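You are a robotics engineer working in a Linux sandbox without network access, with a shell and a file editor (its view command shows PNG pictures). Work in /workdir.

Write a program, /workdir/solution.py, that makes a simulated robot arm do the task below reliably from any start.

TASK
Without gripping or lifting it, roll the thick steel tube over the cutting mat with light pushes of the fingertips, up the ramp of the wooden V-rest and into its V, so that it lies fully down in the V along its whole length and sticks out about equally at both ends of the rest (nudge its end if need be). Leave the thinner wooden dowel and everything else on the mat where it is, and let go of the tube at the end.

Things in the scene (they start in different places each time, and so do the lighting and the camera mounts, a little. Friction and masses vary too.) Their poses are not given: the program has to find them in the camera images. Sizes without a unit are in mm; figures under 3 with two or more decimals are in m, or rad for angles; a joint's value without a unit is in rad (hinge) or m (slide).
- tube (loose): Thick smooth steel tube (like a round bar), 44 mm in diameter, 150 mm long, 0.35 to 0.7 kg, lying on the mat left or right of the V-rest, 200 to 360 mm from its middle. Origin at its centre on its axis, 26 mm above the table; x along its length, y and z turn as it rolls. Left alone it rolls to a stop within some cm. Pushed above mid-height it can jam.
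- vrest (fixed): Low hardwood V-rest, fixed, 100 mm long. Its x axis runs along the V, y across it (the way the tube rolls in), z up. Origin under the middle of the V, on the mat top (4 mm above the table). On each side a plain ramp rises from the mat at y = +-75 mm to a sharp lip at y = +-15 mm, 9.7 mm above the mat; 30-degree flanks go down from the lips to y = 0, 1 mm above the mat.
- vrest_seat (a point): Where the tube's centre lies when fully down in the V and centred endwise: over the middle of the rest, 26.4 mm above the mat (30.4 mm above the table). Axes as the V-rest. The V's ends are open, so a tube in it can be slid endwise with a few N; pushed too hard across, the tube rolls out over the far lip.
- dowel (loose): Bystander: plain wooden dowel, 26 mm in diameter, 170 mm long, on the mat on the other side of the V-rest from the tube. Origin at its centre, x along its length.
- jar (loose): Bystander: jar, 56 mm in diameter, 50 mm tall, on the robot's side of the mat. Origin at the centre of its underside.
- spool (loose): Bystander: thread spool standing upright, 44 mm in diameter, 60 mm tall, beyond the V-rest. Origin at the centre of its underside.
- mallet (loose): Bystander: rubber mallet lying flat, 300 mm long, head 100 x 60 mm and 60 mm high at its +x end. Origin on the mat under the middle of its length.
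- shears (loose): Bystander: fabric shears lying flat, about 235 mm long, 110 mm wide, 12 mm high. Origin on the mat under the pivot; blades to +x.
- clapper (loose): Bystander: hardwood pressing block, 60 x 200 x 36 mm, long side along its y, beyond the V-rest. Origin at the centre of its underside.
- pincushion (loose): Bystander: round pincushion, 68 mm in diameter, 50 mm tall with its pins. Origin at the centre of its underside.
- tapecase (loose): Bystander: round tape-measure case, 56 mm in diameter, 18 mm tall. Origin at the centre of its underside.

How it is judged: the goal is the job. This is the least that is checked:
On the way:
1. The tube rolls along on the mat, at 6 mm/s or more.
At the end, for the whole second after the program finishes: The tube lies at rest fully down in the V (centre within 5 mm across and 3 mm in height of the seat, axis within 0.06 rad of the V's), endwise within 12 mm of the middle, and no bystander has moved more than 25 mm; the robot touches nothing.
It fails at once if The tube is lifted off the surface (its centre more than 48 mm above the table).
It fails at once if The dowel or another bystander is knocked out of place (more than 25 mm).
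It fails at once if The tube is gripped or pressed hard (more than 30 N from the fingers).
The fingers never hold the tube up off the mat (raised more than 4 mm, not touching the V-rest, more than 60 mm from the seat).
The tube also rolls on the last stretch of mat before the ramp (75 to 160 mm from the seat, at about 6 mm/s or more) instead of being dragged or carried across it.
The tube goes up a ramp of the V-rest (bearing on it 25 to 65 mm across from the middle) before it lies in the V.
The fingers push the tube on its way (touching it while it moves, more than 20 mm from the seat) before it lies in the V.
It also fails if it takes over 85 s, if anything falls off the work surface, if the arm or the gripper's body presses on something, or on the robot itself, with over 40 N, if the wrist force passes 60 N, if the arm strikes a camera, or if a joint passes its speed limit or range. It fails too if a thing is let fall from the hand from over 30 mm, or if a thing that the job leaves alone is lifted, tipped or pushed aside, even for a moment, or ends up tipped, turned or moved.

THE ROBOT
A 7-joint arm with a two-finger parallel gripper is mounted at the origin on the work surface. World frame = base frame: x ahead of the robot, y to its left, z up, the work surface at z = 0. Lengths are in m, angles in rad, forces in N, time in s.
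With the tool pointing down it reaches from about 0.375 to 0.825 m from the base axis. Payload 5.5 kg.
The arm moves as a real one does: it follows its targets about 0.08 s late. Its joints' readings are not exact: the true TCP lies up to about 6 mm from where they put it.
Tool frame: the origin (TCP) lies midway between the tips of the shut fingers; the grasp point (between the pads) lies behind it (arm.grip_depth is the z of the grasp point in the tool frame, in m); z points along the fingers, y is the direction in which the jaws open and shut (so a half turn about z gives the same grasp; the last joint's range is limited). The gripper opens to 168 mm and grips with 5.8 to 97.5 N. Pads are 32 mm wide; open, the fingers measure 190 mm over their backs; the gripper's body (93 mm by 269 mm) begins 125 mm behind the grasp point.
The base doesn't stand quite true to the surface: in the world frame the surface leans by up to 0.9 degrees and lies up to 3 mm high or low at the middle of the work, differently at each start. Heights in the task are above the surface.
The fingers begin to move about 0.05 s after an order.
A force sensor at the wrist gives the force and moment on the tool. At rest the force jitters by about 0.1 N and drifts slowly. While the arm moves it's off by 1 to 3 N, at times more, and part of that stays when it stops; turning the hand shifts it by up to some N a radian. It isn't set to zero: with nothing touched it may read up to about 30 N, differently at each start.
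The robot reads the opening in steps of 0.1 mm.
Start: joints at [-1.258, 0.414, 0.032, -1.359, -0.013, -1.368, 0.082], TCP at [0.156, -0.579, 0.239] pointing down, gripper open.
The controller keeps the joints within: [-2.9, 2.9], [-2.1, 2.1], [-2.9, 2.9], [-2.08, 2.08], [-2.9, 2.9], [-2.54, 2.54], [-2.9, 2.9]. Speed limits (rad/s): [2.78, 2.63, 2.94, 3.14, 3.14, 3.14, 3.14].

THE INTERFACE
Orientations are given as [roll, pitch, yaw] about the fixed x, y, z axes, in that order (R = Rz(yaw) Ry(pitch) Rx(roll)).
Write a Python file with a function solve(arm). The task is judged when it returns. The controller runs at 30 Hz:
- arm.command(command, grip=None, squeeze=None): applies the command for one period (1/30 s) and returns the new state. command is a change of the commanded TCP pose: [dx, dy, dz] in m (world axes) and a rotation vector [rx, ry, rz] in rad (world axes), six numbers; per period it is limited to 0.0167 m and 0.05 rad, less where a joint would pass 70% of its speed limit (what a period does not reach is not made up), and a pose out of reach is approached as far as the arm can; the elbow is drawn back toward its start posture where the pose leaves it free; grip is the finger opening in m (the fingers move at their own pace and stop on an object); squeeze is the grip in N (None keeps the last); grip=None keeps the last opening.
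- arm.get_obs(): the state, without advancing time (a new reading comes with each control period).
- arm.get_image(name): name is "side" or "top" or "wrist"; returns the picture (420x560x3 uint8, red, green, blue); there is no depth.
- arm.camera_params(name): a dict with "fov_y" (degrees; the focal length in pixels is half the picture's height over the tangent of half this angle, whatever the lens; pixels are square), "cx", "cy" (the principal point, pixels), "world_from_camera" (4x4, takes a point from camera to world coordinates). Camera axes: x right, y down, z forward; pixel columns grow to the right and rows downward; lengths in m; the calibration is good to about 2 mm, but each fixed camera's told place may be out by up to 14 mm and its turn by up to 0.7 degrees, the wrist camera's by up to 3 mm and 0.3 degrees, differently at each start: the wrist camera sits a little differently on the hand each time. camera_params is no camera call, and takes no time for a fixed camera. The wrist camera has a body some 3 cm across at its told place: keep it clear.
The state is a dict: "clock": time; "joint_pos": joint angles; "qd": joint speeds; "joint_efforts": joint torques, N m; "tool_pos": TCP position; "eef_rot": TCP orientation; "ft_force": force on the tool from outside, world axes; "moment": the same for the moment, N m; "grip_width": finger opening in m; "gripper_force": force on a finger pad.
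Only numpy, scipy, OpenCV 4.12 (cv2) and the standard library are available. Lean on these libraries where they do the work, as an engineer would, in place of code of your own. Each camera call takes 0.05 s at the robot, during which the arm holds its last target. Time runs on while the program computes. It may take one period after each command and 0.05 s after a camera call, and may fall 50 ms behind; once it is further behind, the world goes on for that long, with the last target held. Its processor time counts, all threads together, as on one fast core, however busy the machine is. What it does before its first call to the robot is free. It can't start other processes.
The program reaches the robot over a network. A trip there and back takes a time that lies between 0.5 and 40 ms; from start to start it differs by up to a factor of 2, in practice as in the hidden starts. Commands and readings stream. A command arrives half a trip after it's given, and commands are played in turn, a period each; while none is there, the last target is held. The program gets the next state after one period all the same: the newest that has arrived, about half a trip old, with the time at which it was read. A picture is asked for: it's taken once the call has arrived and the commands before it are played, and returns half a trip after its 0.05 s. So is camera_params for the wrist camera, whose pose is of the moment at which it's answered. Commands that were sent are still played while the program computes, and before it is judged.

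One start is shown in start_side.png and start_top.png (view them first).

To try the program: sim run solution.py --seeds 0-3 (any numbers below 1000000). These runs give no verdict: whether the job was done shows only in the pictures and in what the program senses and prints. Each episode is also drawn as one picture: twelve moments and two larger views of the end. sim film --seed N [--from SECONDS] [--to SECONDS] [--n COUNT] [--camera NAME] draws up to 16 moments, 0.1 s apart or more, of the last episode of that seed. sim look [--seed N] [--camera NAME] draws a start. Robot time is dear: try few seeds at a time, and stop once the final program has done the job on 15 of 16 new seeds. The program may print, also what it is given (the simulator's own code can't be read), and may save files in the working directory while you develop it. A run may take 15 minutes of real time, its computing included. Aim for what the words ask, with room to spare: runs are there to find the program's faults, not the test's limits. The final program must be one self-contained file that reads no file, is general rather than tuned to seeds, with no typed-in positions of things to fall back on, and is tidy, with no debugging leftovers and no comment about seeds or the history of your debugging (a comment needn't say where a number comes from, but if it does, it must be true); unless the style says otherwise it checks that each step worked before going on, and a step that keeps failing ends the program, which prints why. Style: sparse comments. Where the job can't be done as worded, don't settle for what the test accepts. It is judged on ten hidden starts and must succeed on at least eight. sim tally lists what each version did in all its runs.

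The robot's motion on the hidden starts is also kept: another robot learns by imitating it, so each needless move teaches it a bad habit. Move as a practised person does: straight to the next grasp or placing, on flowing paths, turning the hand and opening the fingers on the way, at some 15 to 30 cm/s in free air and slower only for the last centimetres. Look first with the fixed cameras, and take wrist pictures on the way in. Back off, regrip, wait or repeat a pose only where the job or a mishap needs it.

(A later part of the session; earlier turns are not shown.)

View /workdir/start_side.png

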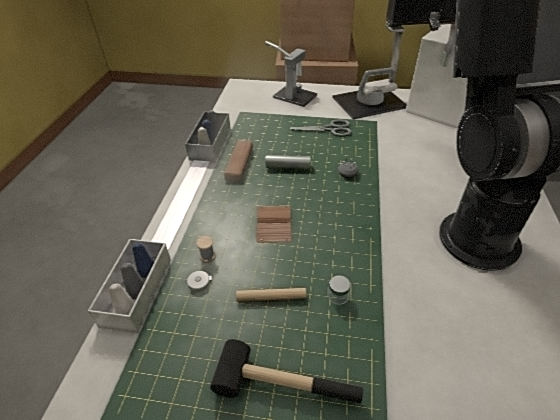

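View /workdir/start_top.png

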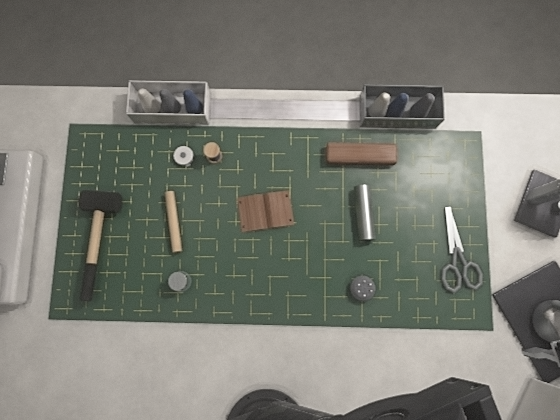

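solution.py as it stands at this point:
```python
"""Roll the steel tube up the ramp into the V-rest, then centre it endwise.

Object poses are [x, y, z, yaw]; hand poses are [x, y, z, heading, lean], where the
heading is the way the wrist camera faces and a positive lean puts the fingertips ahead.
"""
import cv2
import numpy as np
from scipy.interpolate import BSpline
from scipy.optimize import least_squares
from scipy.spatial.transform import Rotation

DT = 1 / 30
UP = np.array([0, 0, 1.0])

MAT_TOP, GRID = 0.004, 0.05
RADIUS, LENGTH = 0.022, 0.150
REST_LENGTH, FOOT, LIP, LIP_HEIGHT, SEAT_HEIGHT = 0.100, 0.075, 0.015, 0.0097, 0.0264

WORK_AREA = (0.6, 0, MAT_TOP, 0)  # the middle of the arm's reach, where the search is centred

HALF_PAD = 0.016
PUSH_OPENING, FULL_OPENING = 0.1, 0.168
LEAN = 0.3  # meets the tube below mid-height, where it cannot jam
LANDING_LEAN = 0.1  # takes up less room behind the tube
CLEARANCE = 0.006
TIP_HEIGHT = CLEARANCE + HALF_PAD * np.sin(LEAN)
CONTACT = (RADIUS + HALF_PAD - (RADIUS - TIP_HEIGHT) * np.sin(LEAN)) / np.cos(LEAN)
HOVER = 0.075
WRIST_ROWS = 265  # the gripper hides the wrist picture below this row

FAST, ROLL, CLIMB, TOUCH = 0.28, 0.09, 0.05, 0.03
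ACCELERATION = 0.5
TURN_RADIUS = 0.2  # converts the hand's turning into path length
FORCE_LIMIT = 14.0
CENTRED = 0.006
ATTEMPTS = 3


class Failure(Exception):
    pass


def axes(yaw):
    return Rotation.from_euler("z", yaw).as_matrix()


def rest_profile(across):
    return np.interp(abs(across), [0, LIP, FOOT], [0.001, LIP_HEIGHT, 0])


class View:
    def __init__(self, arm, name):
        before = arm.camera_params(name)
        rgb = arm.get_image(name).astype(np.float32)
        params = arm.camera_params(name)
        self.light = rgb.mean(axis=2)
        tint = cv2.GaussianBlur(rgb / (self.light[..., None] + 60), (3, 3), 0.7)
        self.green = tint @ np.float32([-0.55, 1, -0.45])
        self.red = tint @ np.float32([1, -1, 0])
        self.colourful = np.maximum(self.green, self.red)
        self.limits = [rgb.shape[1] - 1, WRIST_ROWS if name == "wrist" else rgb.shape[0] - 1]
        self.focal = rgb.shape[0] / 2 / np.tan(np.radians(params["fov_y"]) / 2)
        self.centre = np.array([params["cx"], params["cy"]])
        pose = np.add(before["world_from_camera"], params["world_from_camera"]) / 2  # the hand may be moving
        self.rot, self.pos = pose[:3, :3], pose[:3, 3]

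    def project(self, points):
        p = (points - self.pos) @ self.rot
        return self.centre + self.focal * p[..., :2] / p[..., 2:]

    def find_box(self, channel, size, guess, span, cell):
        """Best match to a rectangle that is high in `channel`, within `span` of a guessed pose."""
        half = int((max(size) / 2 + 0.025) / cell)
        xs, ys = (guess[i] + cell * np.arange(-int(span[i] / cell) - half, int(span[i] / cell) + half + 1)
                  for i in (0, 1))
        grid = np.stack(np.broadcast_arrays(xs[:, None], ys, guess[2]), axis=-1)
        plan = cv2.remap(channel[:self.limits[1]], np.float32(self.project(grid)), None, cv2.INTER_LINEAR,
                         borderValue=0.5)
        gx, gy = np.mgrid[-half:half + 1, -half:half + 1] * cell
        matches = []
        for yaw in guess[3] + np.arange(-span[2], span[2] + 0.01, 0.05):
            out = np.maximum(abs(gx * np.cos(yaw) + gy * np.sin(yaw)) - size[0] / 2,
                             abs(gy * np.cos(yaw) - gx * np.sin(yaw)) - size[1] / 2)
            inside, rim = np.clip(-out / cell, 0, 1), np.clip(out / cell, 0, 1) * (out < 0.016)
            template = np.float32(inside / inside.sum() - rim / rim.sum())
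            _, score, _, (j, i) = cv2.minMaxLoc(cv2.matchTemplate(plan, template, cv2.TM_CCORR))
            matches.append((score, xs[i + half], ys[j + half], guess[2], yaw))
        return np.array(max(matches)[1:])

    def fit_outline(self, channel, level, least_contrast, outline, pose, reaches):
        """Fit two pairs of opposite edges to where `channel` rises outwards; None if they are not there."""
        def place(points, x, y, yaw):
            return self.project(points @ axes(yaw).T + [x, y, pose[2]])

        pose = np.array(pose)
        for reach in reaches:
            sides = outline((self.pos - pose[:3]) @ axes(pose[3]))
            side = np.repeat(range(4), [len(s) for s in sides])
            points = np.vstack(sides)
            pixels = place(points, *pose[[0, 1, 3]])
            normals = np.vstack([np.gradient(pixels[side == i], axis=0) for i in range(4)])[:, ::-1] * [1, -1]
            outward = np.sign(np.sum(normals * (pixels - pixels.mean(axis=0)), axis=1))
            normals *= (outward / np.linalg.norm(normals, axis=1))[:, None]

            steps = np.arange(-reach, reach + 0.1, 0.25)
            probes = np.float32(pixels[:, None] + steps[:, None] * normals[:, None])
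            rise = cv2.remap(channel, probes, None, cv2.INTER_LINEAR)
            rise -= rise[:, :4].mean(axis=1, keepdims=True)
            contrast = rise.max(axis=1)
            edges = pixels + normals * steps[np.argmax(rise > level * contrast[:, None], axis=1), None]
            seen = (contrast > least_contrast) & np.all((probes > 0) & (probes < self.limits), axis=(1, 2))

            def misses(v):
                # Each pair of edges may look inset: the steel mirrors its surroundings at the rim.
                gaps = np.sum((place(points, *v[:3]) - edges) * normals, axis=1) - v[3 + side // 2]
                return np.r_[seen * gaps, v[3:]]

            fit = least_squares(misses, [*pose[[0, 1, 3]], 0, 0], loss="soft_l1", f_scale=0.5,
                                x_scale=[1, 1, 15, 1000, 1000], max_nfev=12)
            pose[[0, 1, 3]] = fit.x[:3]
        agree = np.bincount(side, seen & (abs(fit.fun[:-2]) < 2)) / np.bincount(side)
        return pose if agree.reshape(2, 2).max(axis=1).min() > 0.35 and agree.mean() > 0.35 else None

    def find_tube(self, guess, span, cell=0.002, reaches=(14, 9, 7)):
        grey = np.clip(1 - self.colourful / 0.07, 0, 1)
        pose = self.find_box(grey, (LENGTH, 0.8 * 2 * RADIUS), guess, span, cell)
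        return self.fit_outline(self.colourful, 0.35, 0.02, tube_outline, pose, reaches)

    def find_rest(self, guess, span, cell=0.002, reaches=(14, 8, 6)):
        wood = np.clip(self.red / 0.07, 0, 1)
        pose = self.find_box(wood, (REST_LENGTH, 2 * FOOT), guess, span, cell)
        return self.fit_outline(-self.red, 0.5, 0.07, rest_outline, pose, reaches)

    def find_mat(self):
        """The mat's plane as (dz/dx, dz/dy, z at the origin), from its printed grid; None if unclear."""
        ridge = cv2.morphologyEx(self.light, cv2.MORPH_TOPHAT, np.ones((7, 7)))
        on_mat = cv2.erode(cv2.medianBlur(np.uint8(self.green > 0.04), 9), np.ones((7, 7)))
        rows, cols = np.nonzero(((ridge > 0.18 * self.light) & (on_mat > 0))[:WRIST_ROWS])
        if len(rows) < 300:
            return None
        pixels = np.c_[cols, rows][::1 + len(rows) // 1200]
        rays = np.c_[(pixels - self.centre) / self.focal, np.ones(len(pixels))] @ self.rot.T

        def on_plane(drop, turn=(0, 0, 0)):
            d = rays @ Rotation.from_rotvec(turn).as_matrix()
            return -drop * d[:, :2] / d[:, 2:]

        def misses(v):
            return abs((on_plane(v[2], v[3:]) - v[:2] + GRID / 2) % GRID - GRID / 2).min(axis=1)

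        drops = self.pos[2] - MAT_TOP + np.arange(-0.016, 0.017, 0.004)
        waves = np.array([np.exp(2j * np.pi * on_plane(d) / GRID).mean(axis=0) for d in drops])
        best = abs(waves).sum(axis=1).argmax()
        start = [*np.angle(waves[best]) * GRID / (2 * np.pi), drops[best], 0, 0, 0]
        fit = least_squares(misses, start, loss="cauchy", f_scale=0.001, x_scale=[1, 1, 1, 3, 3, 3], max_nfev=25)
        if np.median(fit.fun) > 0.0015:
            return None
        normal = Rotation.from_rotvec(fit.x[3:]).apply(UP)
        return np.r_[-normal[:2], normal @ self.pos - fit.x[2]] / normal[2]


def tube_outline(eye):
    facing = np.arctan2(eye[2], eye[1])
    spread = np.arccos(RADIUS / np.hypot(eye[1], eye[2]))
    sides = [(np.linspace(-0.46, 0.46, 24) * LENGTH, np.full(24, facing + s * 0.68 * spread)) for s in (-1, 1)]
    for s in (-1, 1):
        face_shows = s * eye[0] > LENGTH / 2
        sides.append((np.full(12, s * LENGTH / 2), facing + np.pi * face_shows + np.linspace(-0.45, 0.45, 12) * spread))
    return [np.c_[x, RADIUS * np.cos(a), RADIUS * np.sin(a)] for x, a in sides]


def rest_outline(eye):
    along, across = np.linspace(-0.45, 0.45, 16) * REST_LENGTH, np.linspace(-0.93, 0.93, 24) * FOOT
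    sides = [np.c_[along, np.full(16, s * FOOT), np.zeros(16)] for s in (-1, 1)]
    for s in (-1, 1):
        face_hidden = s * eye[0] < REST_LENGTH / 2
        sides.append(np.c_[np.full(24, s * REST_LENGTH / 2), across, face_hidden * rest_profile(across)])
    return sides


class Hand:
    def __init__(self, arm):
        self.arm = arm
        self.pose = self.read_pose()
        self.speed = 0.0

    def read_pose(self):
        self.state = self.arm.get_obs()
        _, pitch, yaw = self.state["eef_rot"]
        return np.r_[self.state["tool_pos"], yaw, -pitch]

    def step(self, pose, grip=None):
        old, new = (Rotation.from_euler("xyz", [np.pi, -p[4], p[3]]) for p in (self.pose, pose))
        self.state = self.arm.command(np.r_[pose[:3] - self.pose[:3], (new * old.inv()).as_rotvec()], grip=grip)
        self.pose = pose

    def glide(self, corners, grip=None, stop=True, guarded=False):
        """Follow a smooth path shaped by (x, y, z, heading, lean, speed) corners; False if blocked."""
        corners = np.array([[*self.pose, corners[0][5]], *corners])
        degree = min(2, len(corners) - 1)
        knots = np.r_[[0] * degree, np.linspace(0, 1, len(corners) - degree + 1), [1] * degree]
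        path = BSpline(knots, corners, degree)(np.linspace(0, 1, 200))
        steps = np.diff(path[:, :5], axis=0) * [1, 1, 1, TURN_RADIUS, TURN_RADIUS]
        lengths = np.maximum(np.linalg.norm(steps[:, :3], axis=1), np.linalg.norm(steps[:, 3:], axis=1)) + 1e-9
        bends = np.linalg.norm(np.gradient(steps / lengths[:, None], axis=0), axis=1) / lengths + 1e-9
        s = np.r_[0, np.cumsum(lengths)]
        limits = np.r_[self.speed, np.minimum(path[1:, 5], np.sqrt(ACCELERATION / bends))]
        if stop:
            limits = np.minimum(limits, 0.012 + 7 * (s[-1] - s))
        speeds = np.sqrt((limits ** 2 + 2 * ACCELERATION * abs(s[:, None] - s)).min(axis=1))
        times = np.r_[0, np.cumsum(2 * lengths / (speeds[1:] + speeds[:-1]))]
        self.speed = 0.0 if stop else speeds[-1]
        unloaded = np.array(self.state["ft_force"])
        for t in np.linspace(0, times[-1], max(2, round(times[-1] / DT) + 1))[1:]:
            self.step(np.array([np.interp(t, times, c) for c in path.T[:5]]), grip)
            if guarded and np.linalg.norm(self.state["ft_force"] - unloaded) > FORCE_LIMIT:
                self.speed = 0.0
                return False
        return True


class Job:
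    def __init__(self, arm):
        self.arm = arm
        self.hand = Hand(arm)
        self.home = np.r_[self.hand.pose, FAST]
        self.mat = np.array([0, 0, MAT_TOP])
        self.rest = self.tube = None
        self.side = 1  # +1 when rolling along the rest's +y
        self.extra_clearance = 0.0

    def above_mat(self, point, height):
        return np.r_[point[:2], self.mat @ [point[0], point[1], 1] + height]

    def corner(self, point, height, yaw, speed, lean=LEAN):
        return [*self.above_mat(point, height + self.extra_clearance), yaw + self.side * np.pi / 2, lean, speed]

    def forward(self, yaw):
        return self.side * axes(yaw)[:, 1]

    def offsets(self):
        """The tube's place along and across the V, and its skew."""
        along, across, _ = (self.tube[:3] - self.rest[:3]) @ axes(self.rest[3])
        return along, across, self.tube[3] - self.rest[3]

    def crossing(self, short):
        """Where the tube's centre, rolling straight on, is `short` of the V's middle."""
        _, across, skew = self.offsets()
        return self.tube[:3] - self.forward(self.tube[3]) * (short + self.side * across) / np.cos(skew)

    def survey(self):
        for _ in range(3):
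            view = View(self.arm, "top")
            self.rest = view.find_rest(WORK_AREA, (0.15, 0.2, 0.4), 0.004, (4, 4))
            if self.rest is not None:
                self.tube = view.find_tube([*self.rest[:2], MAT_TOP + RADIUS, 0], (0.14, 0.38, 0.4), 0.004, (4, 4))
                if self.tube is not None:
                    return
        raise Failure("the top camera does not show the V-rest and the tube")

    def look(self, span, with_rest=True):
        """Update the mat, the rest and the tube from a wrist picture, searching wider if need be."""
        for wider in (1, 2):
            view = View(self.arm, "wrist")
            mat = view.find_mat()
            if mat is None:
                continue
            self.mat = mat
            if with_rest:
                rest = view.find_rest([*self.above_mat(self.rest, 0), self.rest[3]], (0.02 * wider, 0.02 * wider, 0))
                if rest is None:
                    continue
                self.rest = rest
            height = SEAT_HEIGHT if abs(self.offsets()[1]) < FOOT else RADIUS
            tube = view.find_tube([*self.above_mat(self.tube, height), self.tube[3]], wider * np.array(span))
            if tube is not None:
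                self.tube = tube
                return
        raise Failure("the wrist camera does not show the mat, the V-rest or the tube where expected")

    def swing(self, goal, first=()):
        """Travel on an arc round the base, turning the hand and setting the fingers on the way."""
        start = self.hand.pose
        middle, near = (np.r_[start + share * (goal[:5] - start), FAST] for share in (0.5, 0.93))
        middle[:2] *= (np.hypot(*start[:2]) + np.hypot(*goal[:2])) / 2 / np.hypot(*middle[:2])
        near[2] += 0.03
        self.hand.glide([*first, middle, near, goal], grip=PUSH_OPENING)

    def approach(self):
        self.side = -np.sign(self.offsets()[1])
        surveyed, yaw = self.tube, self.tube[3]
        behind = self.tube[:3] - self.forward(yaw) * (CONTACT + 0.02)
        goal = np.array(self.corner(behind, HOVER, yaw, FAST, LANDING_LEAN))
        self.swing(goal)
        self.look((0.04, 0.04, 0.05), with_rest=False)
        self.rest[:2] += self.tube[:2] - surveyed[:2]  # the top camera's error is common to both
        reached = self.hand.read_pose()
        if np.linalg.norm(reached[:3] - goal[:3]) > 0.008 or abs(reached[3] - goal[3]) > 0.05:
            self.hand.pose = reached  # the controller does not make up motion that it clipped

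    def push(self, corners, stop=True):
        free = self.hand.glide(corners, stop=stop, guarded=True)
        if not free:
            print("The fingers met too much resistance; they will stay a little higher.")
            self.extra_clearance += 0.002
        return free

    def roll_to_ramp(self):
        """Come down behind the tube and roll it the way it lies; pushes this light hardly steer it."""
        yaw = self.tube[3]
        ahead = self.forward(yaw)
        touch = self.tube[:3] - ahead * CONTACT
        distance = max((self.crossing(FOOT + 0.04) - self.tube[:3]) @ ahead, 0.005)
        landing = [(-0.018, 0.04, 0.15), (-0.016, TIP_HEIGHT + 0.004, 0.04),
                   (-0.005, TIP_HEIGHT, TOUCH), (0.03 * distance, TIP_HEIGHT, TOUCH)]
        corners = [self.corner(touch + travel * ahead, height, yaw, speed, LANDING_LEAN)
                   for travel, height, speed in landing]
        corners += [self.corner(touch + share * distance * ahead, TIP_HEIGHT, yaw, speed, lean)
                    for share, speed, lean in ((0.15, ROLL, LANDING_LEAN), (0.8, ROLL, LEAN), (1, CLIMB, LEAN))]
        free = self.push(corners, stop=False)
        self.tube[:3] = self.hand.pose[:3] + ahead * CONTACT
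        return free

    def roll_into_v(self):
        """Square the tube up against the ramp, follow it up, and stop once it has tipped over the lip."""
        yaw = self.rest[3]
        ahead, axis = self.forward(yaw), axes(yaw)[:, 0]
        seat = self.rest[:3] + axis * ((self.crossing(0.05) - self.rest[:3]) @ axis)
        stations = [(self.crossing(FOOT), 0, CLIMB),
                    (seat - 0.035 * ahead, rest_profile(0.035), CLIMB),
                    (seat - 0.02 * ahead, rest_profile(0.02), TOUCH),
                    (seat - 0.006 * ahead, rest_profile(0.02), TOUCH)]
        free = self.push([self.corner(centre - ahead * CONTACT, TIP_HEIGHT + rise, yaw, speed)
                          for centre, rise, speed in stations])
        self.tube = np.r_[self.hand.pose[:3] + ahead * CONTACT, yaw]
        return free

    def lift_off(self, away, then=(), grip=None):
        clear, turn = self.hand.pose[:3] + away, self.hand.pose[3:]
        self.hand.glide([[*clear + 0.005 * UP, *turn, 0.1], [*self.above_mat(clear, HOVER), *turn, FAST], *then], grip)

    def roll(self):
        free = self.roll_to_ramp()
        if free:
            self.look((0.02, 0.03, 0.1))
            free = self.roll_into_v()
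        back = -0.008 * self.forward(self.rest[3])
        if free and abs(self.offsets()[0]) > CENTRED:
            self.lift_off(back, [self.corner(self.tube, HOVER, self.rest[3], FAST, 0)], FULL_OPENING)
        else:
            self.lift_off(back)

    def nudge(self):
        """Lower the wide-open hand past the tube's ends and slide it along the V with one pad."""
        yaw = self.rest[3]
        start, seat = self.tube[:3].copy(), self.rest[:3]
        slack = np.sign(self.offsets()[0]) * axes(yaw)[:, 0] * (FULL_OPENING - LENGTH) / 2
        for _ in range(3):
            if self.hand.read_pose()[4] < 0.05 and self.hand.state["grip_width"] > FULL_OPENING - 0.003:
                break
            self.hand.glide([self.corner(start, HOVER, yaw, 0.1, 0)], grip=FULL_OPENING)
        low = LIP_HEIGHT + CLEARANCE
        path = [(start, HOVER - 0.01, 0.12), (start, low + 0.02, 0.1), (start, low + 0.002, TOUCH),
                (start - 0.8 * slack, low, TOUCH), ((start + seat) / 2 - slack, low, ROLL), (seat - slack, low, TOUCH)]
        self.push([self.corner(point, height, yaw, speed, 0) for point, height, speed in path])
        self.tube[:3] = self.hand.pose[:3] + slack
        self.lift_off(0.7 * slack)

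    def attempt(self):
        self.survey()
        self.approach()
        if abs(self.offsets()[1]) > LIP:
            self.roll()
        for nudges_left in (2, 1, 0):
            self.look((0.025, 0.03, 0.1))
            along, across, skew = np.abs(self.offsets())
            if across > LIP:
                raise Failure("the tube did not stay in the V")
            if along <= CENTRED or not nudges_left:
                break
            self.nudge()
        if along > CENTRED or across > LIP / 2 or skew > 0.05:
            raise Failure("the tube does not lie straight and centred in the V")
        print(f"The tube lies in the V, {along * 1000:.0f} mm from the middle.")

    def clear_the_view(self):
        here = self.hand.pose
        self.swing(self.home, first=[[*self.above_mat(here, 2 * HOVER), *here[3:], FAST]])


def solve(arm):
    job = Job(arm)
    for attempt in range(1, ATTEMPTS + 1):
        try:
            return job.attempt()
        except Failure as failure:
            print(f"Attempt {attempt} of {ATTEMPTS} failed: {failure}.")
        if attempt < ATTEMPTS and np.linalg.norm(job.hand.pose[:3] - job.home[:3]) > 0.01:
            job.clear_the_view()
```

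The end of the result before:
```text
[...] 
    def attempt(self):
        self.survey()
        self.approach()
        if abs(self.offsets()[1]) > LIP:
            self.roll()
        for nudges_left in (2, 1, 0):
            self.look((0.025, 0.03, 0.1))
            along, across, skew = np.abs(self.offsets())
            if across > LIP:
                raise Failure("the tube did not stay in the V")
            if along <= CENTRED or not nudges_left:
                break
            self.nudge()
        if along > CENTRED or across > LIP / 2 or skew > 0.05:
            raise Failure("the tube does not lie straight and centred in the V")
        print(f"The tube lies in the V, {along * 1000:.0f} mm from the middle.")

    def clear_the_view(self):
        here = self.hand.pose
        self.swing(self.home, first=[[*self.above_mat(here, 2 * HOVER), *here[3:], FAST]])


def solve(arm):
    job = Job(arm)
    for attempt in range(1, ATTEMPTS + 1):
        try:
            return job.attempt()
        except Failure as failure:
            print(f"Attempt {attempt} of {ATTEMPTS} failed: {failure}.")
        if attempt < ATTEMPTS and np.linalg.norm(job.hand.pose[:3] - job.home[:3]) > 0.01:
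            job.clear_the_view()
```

```bash
cd /workdir; python3 - <<'E'
s=open('dbgsrc.py').read()
s=s.replace("TIP_HEIGHT + rise, yaw, speed)","TIP_HEIGHT + 0.6 * rise, yaw, speed)").replace("seat - 0.006 * ahead","seat - 0.005 * ahead")
s=s.replace("        stations = [(self.crossing(FOOT)","        # The fingers rise less than the tube does, so the contact stays low.\n        stations = [(self.crossing(FOOT)")
s=s.replace("where it cannot jam","so that it rolls freely")
s=s.replace("MAT_TOP, GRID = 0.004, 0.05","MAT_TOP = 0.004\nGRID = 0.05  # pitch of the lines printed on the mat")
s=s.replace('''grip=FULL_OPENING)
        low =''','''grip=FULL_OPENING)
        else:
            raise Failure("the hand does not open wide above the tube")
        low =''')
open('dbgsrc.py','w').write(s)
open('solution.py','w').write(''.join(l for l in s.splitlines(True) if '#DBG' not in l))
E
sim run solution.py --seeds 100-107
```

View /workdir/pics/film_93_9.png

```text
seed 100: ran (16.07 s, 0.05 s of it while the program computed)
  peaks (forces smoothed over 0.04 s; joint_speed as a share of its limit): {'wrist_N': 2.66, 'joint_speed': 0.28}
  printed:
    The tube lies in the V, 2 mm from the middle.
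seed 101: ran (11.87 s, 0.05 s of it while the program computed)
  peaks (forces smoothed over 0.04 s; joint_speed as a share of its limit): {'wrist_N': 2.35, 'joint_speed': 0.35}
  printed:
    The tube lies in the V, 5 mm from the middle.
seed 102: ran (15.27 s, 0.1 s of it while the program computed)
  peaks (forces smoothed over 0.04 s; joint_speed as a share of its limit): {'wrist_N': 2.46, 'joint_speed': 0.36}
  printed:
    The tube lies in the V, 1 mm from the middle.
seed 103: ran (16.53 s)
  peaks (forces smoothed over 0.04 s; joint_speed as a share of its limit): {'wrist_N': 3.37, 'joint_speed': 0.37}
  printed:
    The tube lies in the V, 3 mm from the middle.
seed 104: ran (16.37 s)
  peaks (forces smoothed over 0.04 s; joint_speed as a share of its limit): {'wrist_N': 2.67, 'joint_speed': 0.32}
  printed:
    The tube lies in the V, 1 mm from the middle.
seed 105: ran (12.32 s, 0.1 s of it while the program computed)
  peaks (forces smoothed over 0.04 s; joint_speed as a share of its limit): {'wrist_N': 2.01, 'joint_speed': 0.31}
  printed:
    The tube lies in the V, 4 mm from the middle.
seed 106: ran (16.39 s, 0.1 s of it while the program computed)
  peaks (forces smoothed over 0.04 s; joint_speed as a share of its limit): {'wrist_N': 3.65, 'joint_speed': 0.35}
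  printed:
    The tube lies in the V, 2 mm from the middle.
seed 107: ran (14.67 s, 0.1 s of it while the program computed)
  peaks (forces smoothed over 0.04 s; joint_speed as a share of its limit): {'wrist_N': 2.43, 'joint_speed': 0.38}
  printed:
    The tube lies in the V, 2 mm from the middle.
seed 100 drawn, picture: /workdir/pics/film_101_100.png
seed 101 drawn, picture: /workdir/pics/film_101_101.png
seed 102 drawn, picture: /workdir/pics/film_101_102.png
seed 103 drawn, picture: /workdir/pics/film_101_103.png
seed 104 drawn, picture: /workdir/pics/film_101_104.png
seed 105 drawn, picture: /workdir/pics/film_101_105.png
seed 106 drawn, picture: /workdir/pics/film_101_106.png
seed 107 drawn, picture: /workdir/pics/film_101_107.png
8 run
```

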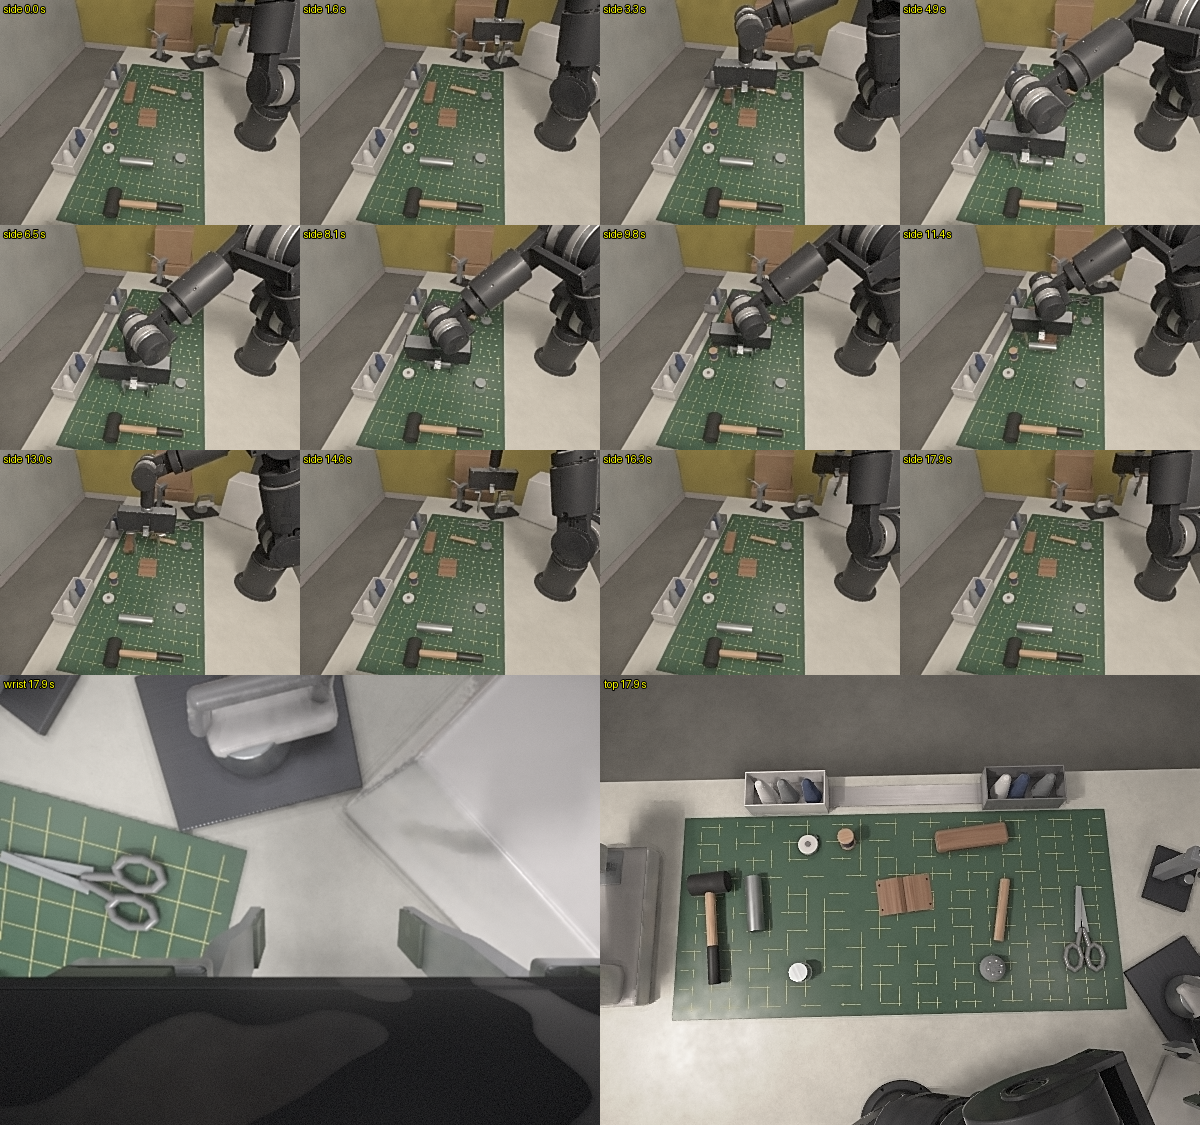

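```bash
cd /workdir; sim run solution.py --seeds 108-115 | grep -v drawn; python3 - <<'E'
import cv2,glob,numpy as np
ims=[]
for s in range(100,116):
    im=cv2.imread(sorted(glob.glob(f'/workdir/pics/film_*_{s}.png'))[-1])[675+90:675+320,150:480].copy()
    cv2.putText(im,str(s),(5,20),0,.7,(255,255,255),2); ims.append(cv2.resize(im,None,fx=1.4,fy=1.4))
cv2.imwrite('/workdir/pics/a.png',np.vstack([np.hstack(ims[i:i+4]) for i in range(0,16,4)]))
E
sim film --seed 100 --camera top --n 4
```

View /workdir/pics/a.png

```text
seed 108: ran (14.65 s)
  peaks (forces smoothed over 0.04 s; joint_speed as a share of its limit): {'wrist_N': 2.49, 'joint_speed': 0.38}
  printed:
    The tube lies in the V, 1 mm from the middle.
seed 109: ran (12.37 s, 0.05 s of it while the program computed)
  peaks (forces smoothed over 0.04 s; joint_speed as a share of its limit): {'wrist_N': 1.75, 'joint_speed': 0.21}
  printed:
    The tube lies in the V, 4 mm from the middle.
seed 110: ran (16.66 s, 0.1 s of it while the program computed)
  peaks (forces smoothed over 0.04 s; joint_speed as a share of its limit): {'wrist_N': 4.25, 'joint_speed': 0.35}
  printed:
    The tube lies in the V, 1 mm from the middle.
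seed 111: ran (16.83 s, 0.07 s of it while the program computed)
  peaks (forces smoothed over 0.04 s; joint_speed as a share of its limit): {'wrist_N': 3.34, 'joint_speed': 0.35}
  printed:
    The tube lies in the V, 2 mm from the middle.
seed 112: ran (15.76 s)
  peaks (forces smoothed over 0.04 s; joint_speed as a share of its limit): {'wrist_N': 3.86, 'joint_speed': 0.32}
  printed:
    The tube lies in the V, 3 mm from the middle.
seed 113: ran (13.26 s)
  peaks (forces smoothed over 0.04 s; joint_speed as a share of its limit): {'wrist_N': 2.35, 'joint_speed': 0.37}
  printed:
    The tube lies in the V, 2 mm from the middle.
seed 114: ran (13.93 s, 0.05 s of it while the program computed)
  peaks (forces smoothed over 0.04 s; joint_speed as a share of its limit): {'wrist_N': 2.45, 'joint_speed': 0.21}
  printed:
    The tube lies in the V, 1 mm from the middle.
seed 115: ran (14.72 s, 0.1 s of it while the program computed)
  peaks (forces smoothed over 0.04 s; joint_speed as a share of its limit): {'wrist_N': 2.47, 'joint_speed': 0.37}
  printed:
    The tube lies in the V, 0 mm from the middle.
8 run
picture: /workdir/pics/part_0_100.png
```

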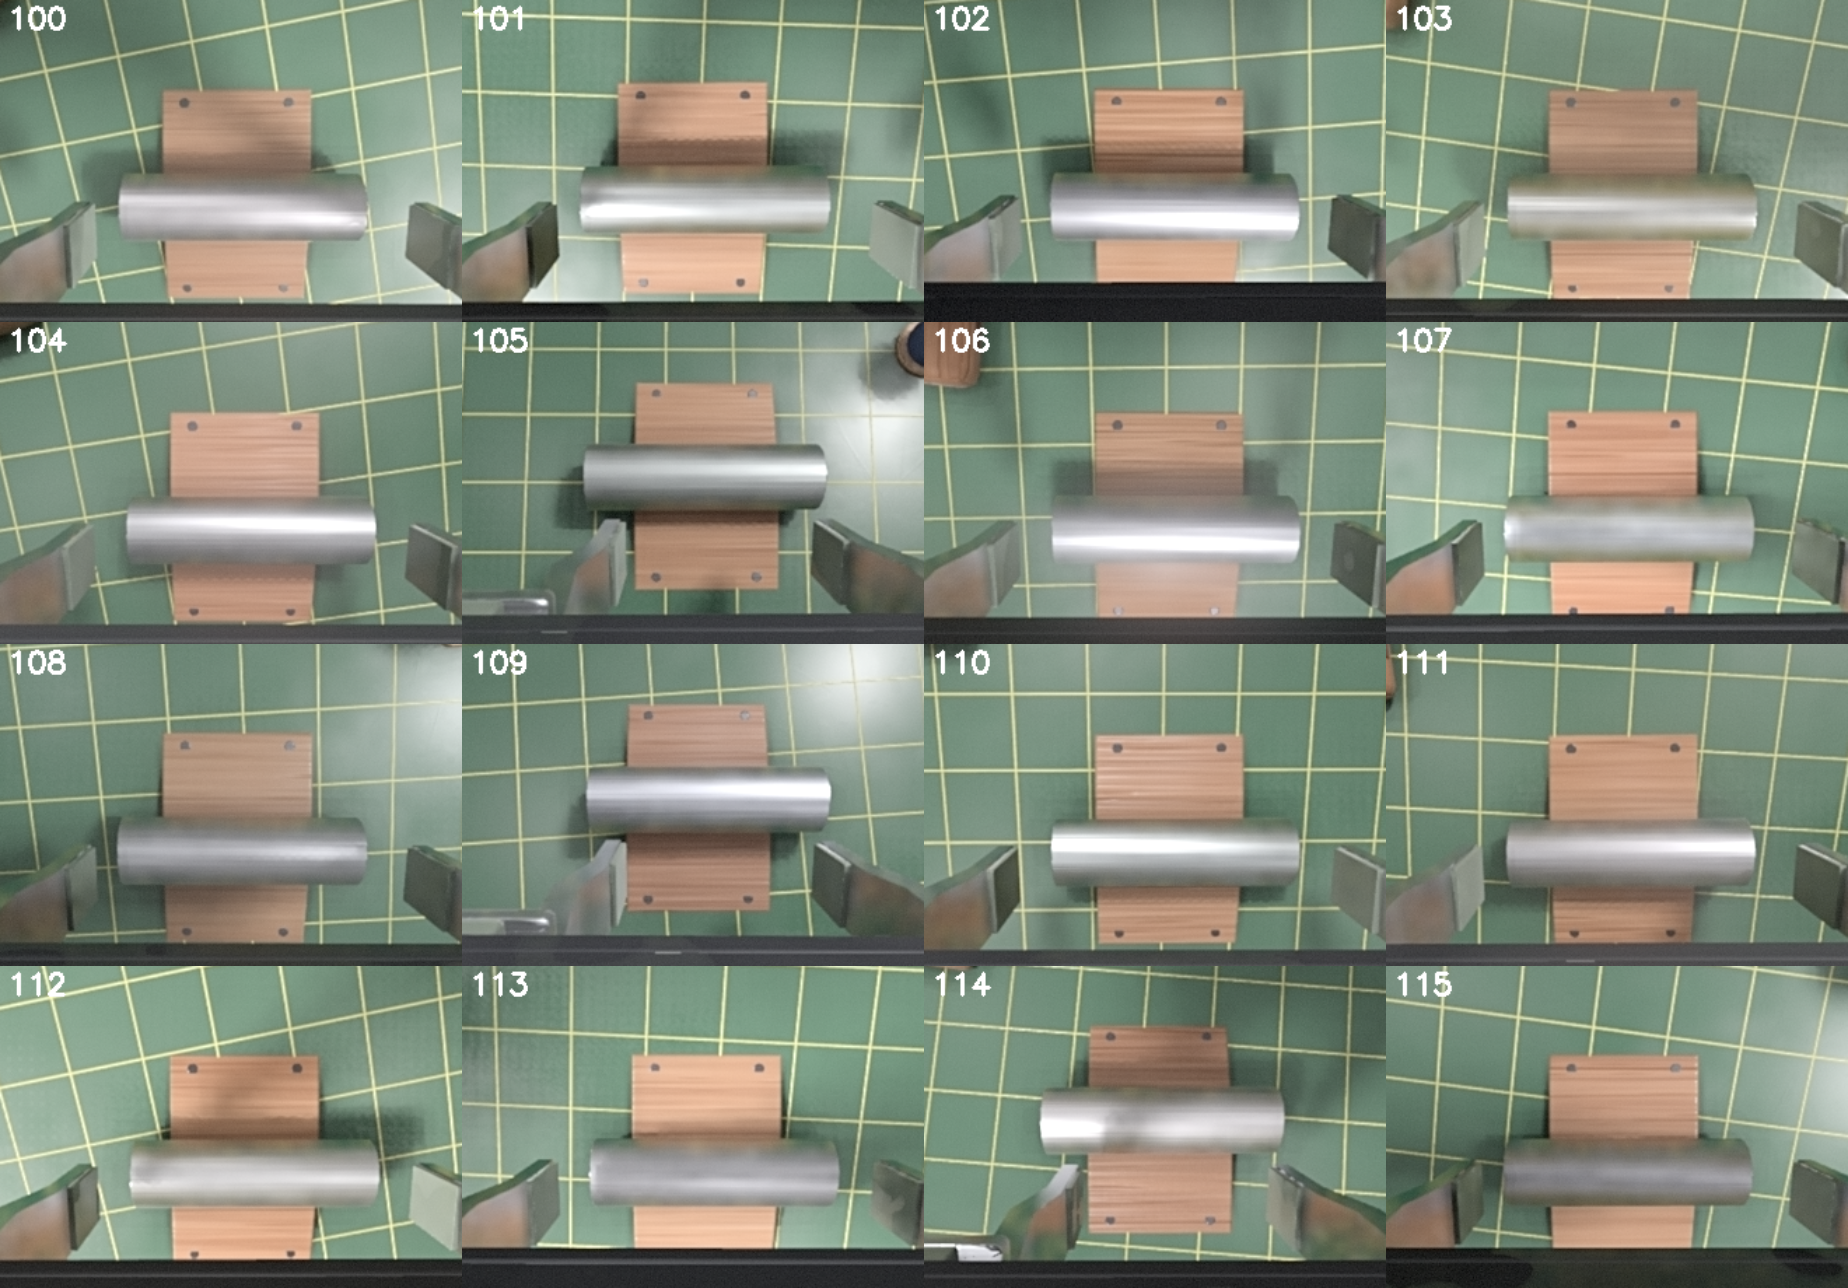

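```bash
cd /workdir; python3 - <<'E'
import cv2,glob,numpy as np
ims=[]
for s in range(100,116):
    im=cv2.imread(sorted(glob.glob(f'/workdir/pics/film_*_{s}.png'))[-1])
    a,b=im[30:225,40:230],im[480:675,940:1130]
    d=np.dstack([cv2.cvtColor(a,6)]*2+[cv2.cvtColor(b,6)])
    d=cv2.resize(cv2.convertScaleAbs(d,alpha=1.4),None,fx=2.5,fy=2.5,interpolation=cv2.INTER_CUBIC)
    cv2.putText(d,str(s),(5,20),0,.7,(0,255,255),2); ims.append(d)
cv2.imwrite('/workdir/pics/a.png',np.vstack([np.hstack(ims[i:i+4]) for i in range(0,16,4)]))
E
grep -n "DBG\|seed\|open(" solution.py; awk 'length>120' solution.py; sim tally | tail -8
```

View /workdir/pics/a.png

```text
version 6, dev.py: 4 runs, on seeds 0,3,5,8; peak wrist force 3 N, highest fall 0 mm, largest shift of a thing to be left alone 0 mm
version 7, dev.py: 4 runs, on seeds 3,5,8,12; peak wrist force 0 N, highest fall 0 mm, largest shift of a thing to be left alone 0 mm
version 8, dev.py: 4 runs, on seeds 3,5,8,12; peak wrist force 6 N, highest fall 0 mm, largest shift of a thing to be left alone 0 mm
version 9, dev.py: 4 runs, on seeds 8,12,28,45; peak wrist force 4 N, highest fall 0 mm, largest shift of a thing to be left alone 0 mm
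version 10, dev.py: 2 runs, on seeds 33,61; peak wrist force 3 N, highest fall 0 mm, largest shift of a thing to be left alone 0 mm
version 11, fault.py: 2 runs, on seeds 2,7; peak wrist force 3 N, highest fall 0 mm, largest shift of a thing to be left alone 0 mm
version 12, fault.py: 2 runs, on seeds 2,9; peak wrist force 3 N, highest fall 0 mm, largest shift of a thing to be left alone 0 mm
version 13, solution.py as it stands: 16 runs, on seeds 100-115; peak wrist force 4 N, highest fall 1 mm, largest shift of a thing to be left alone 0 mm
```

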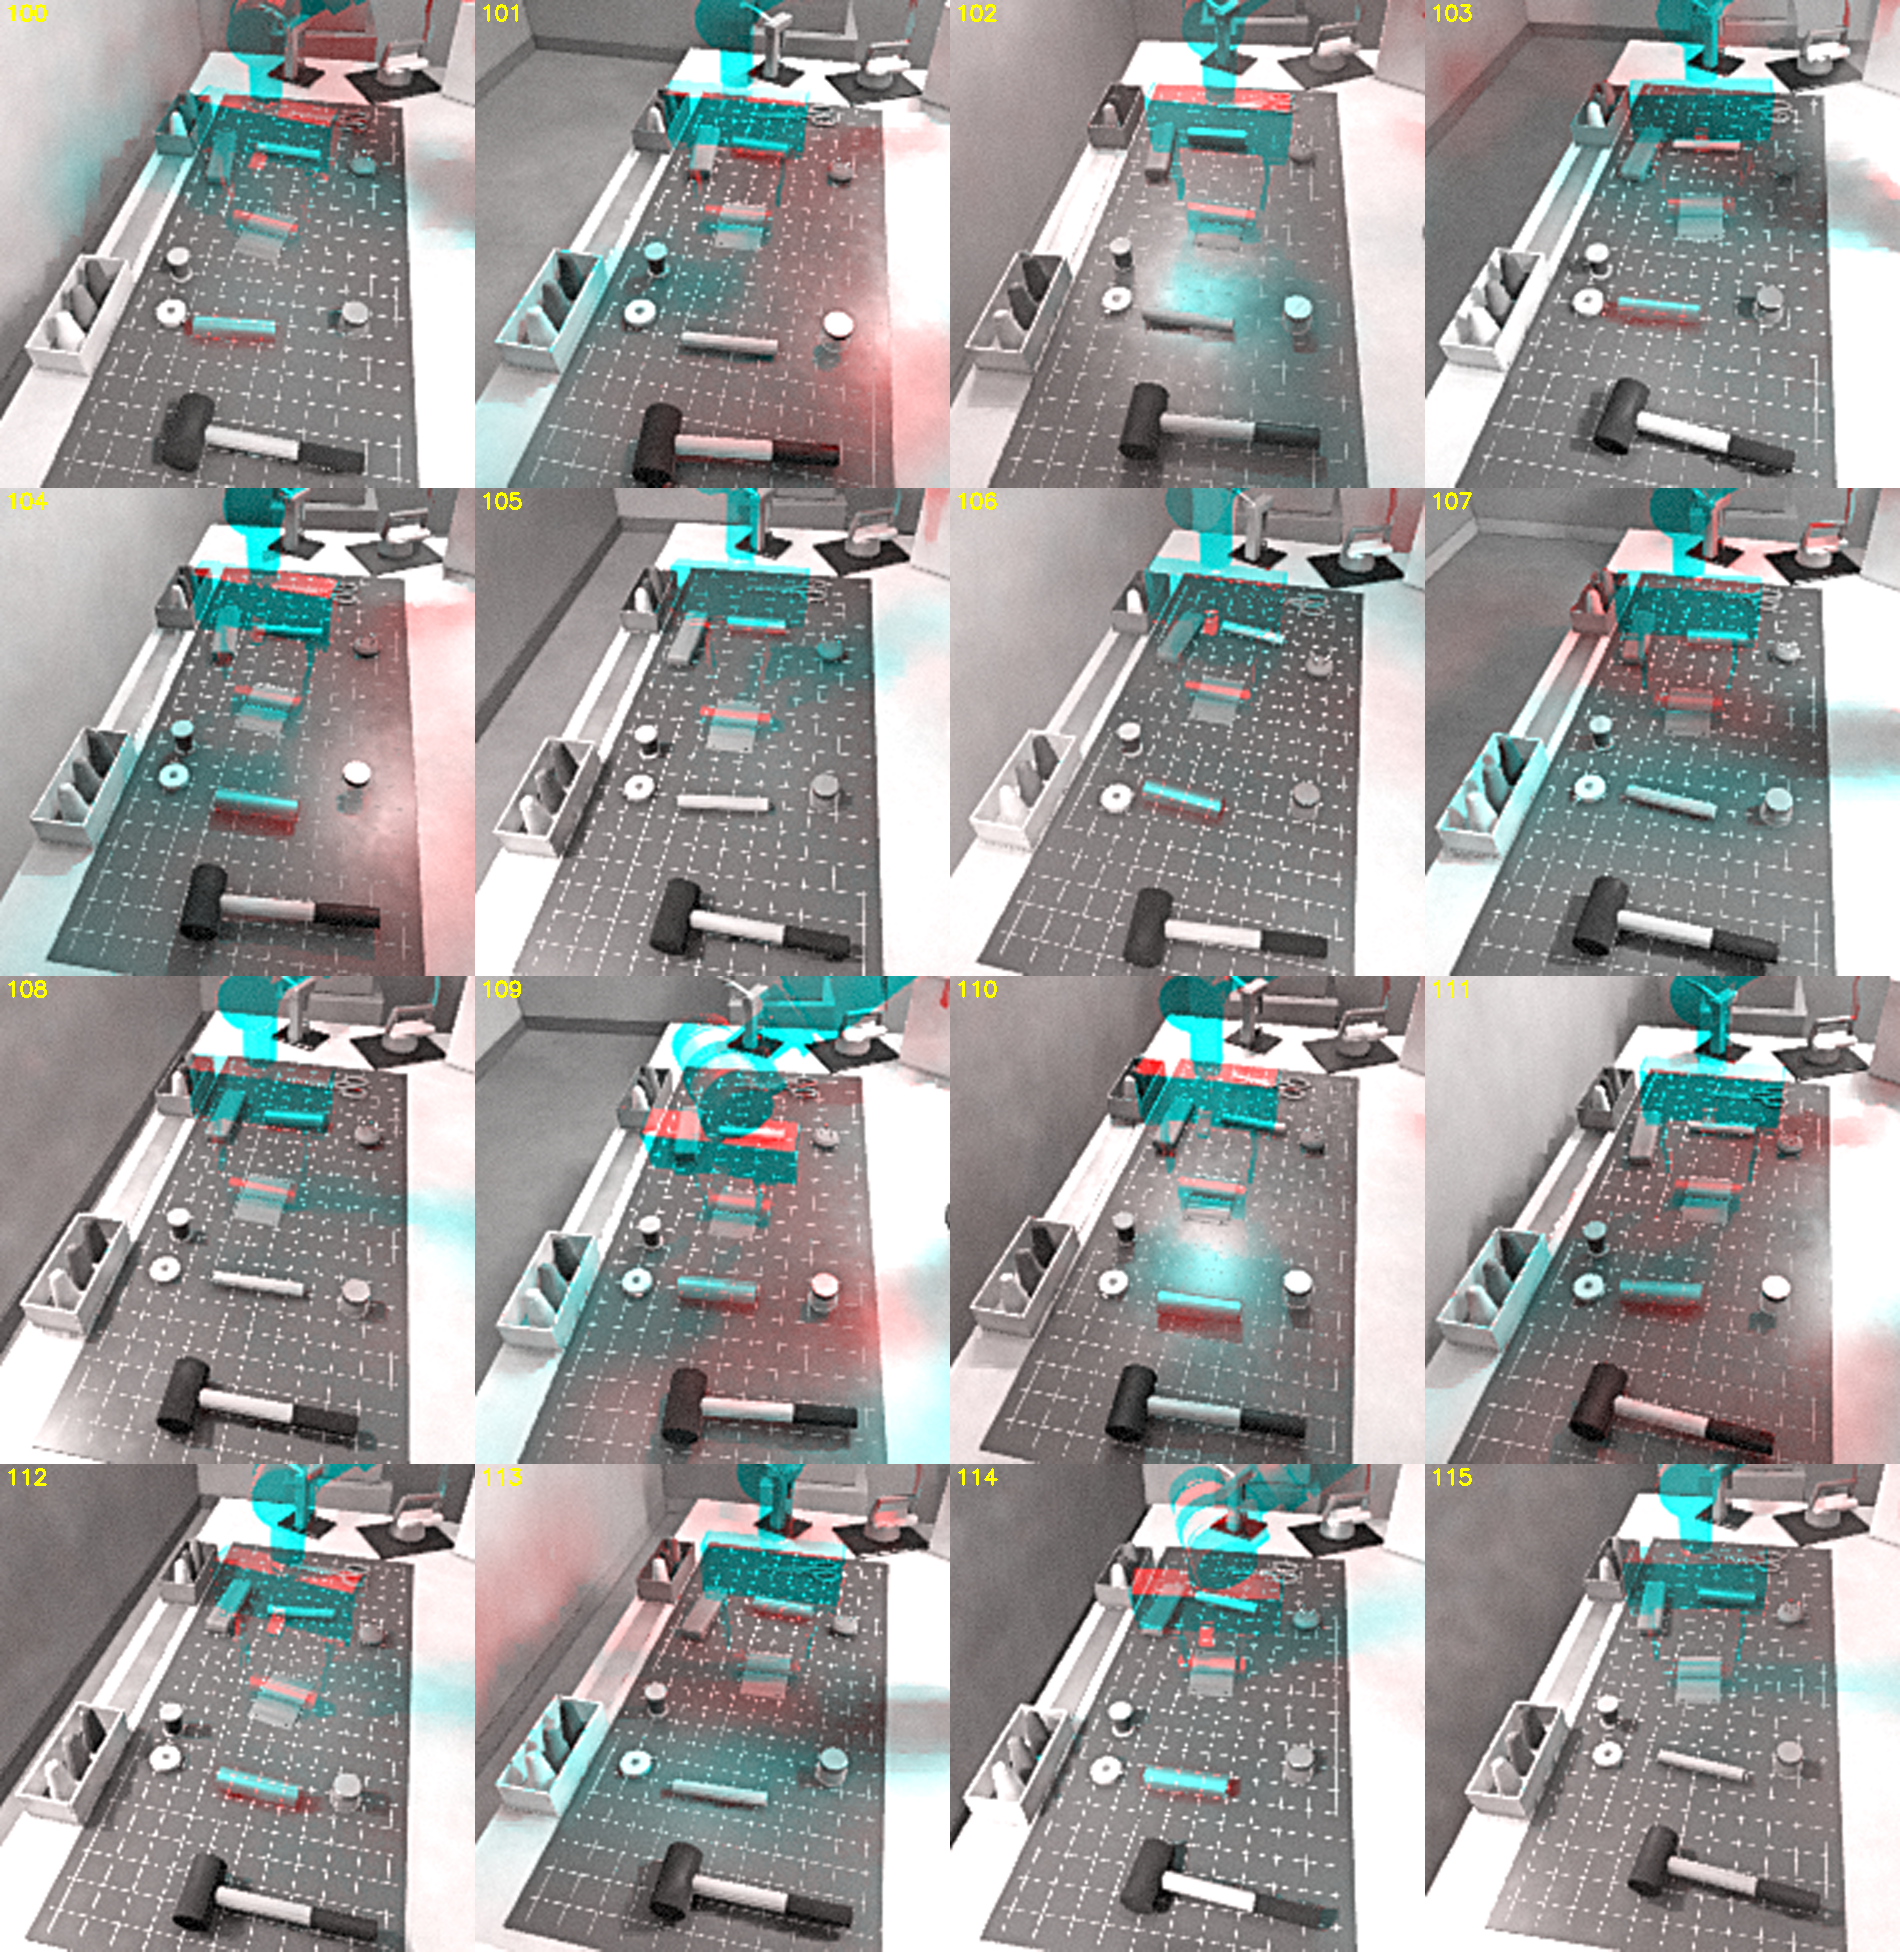

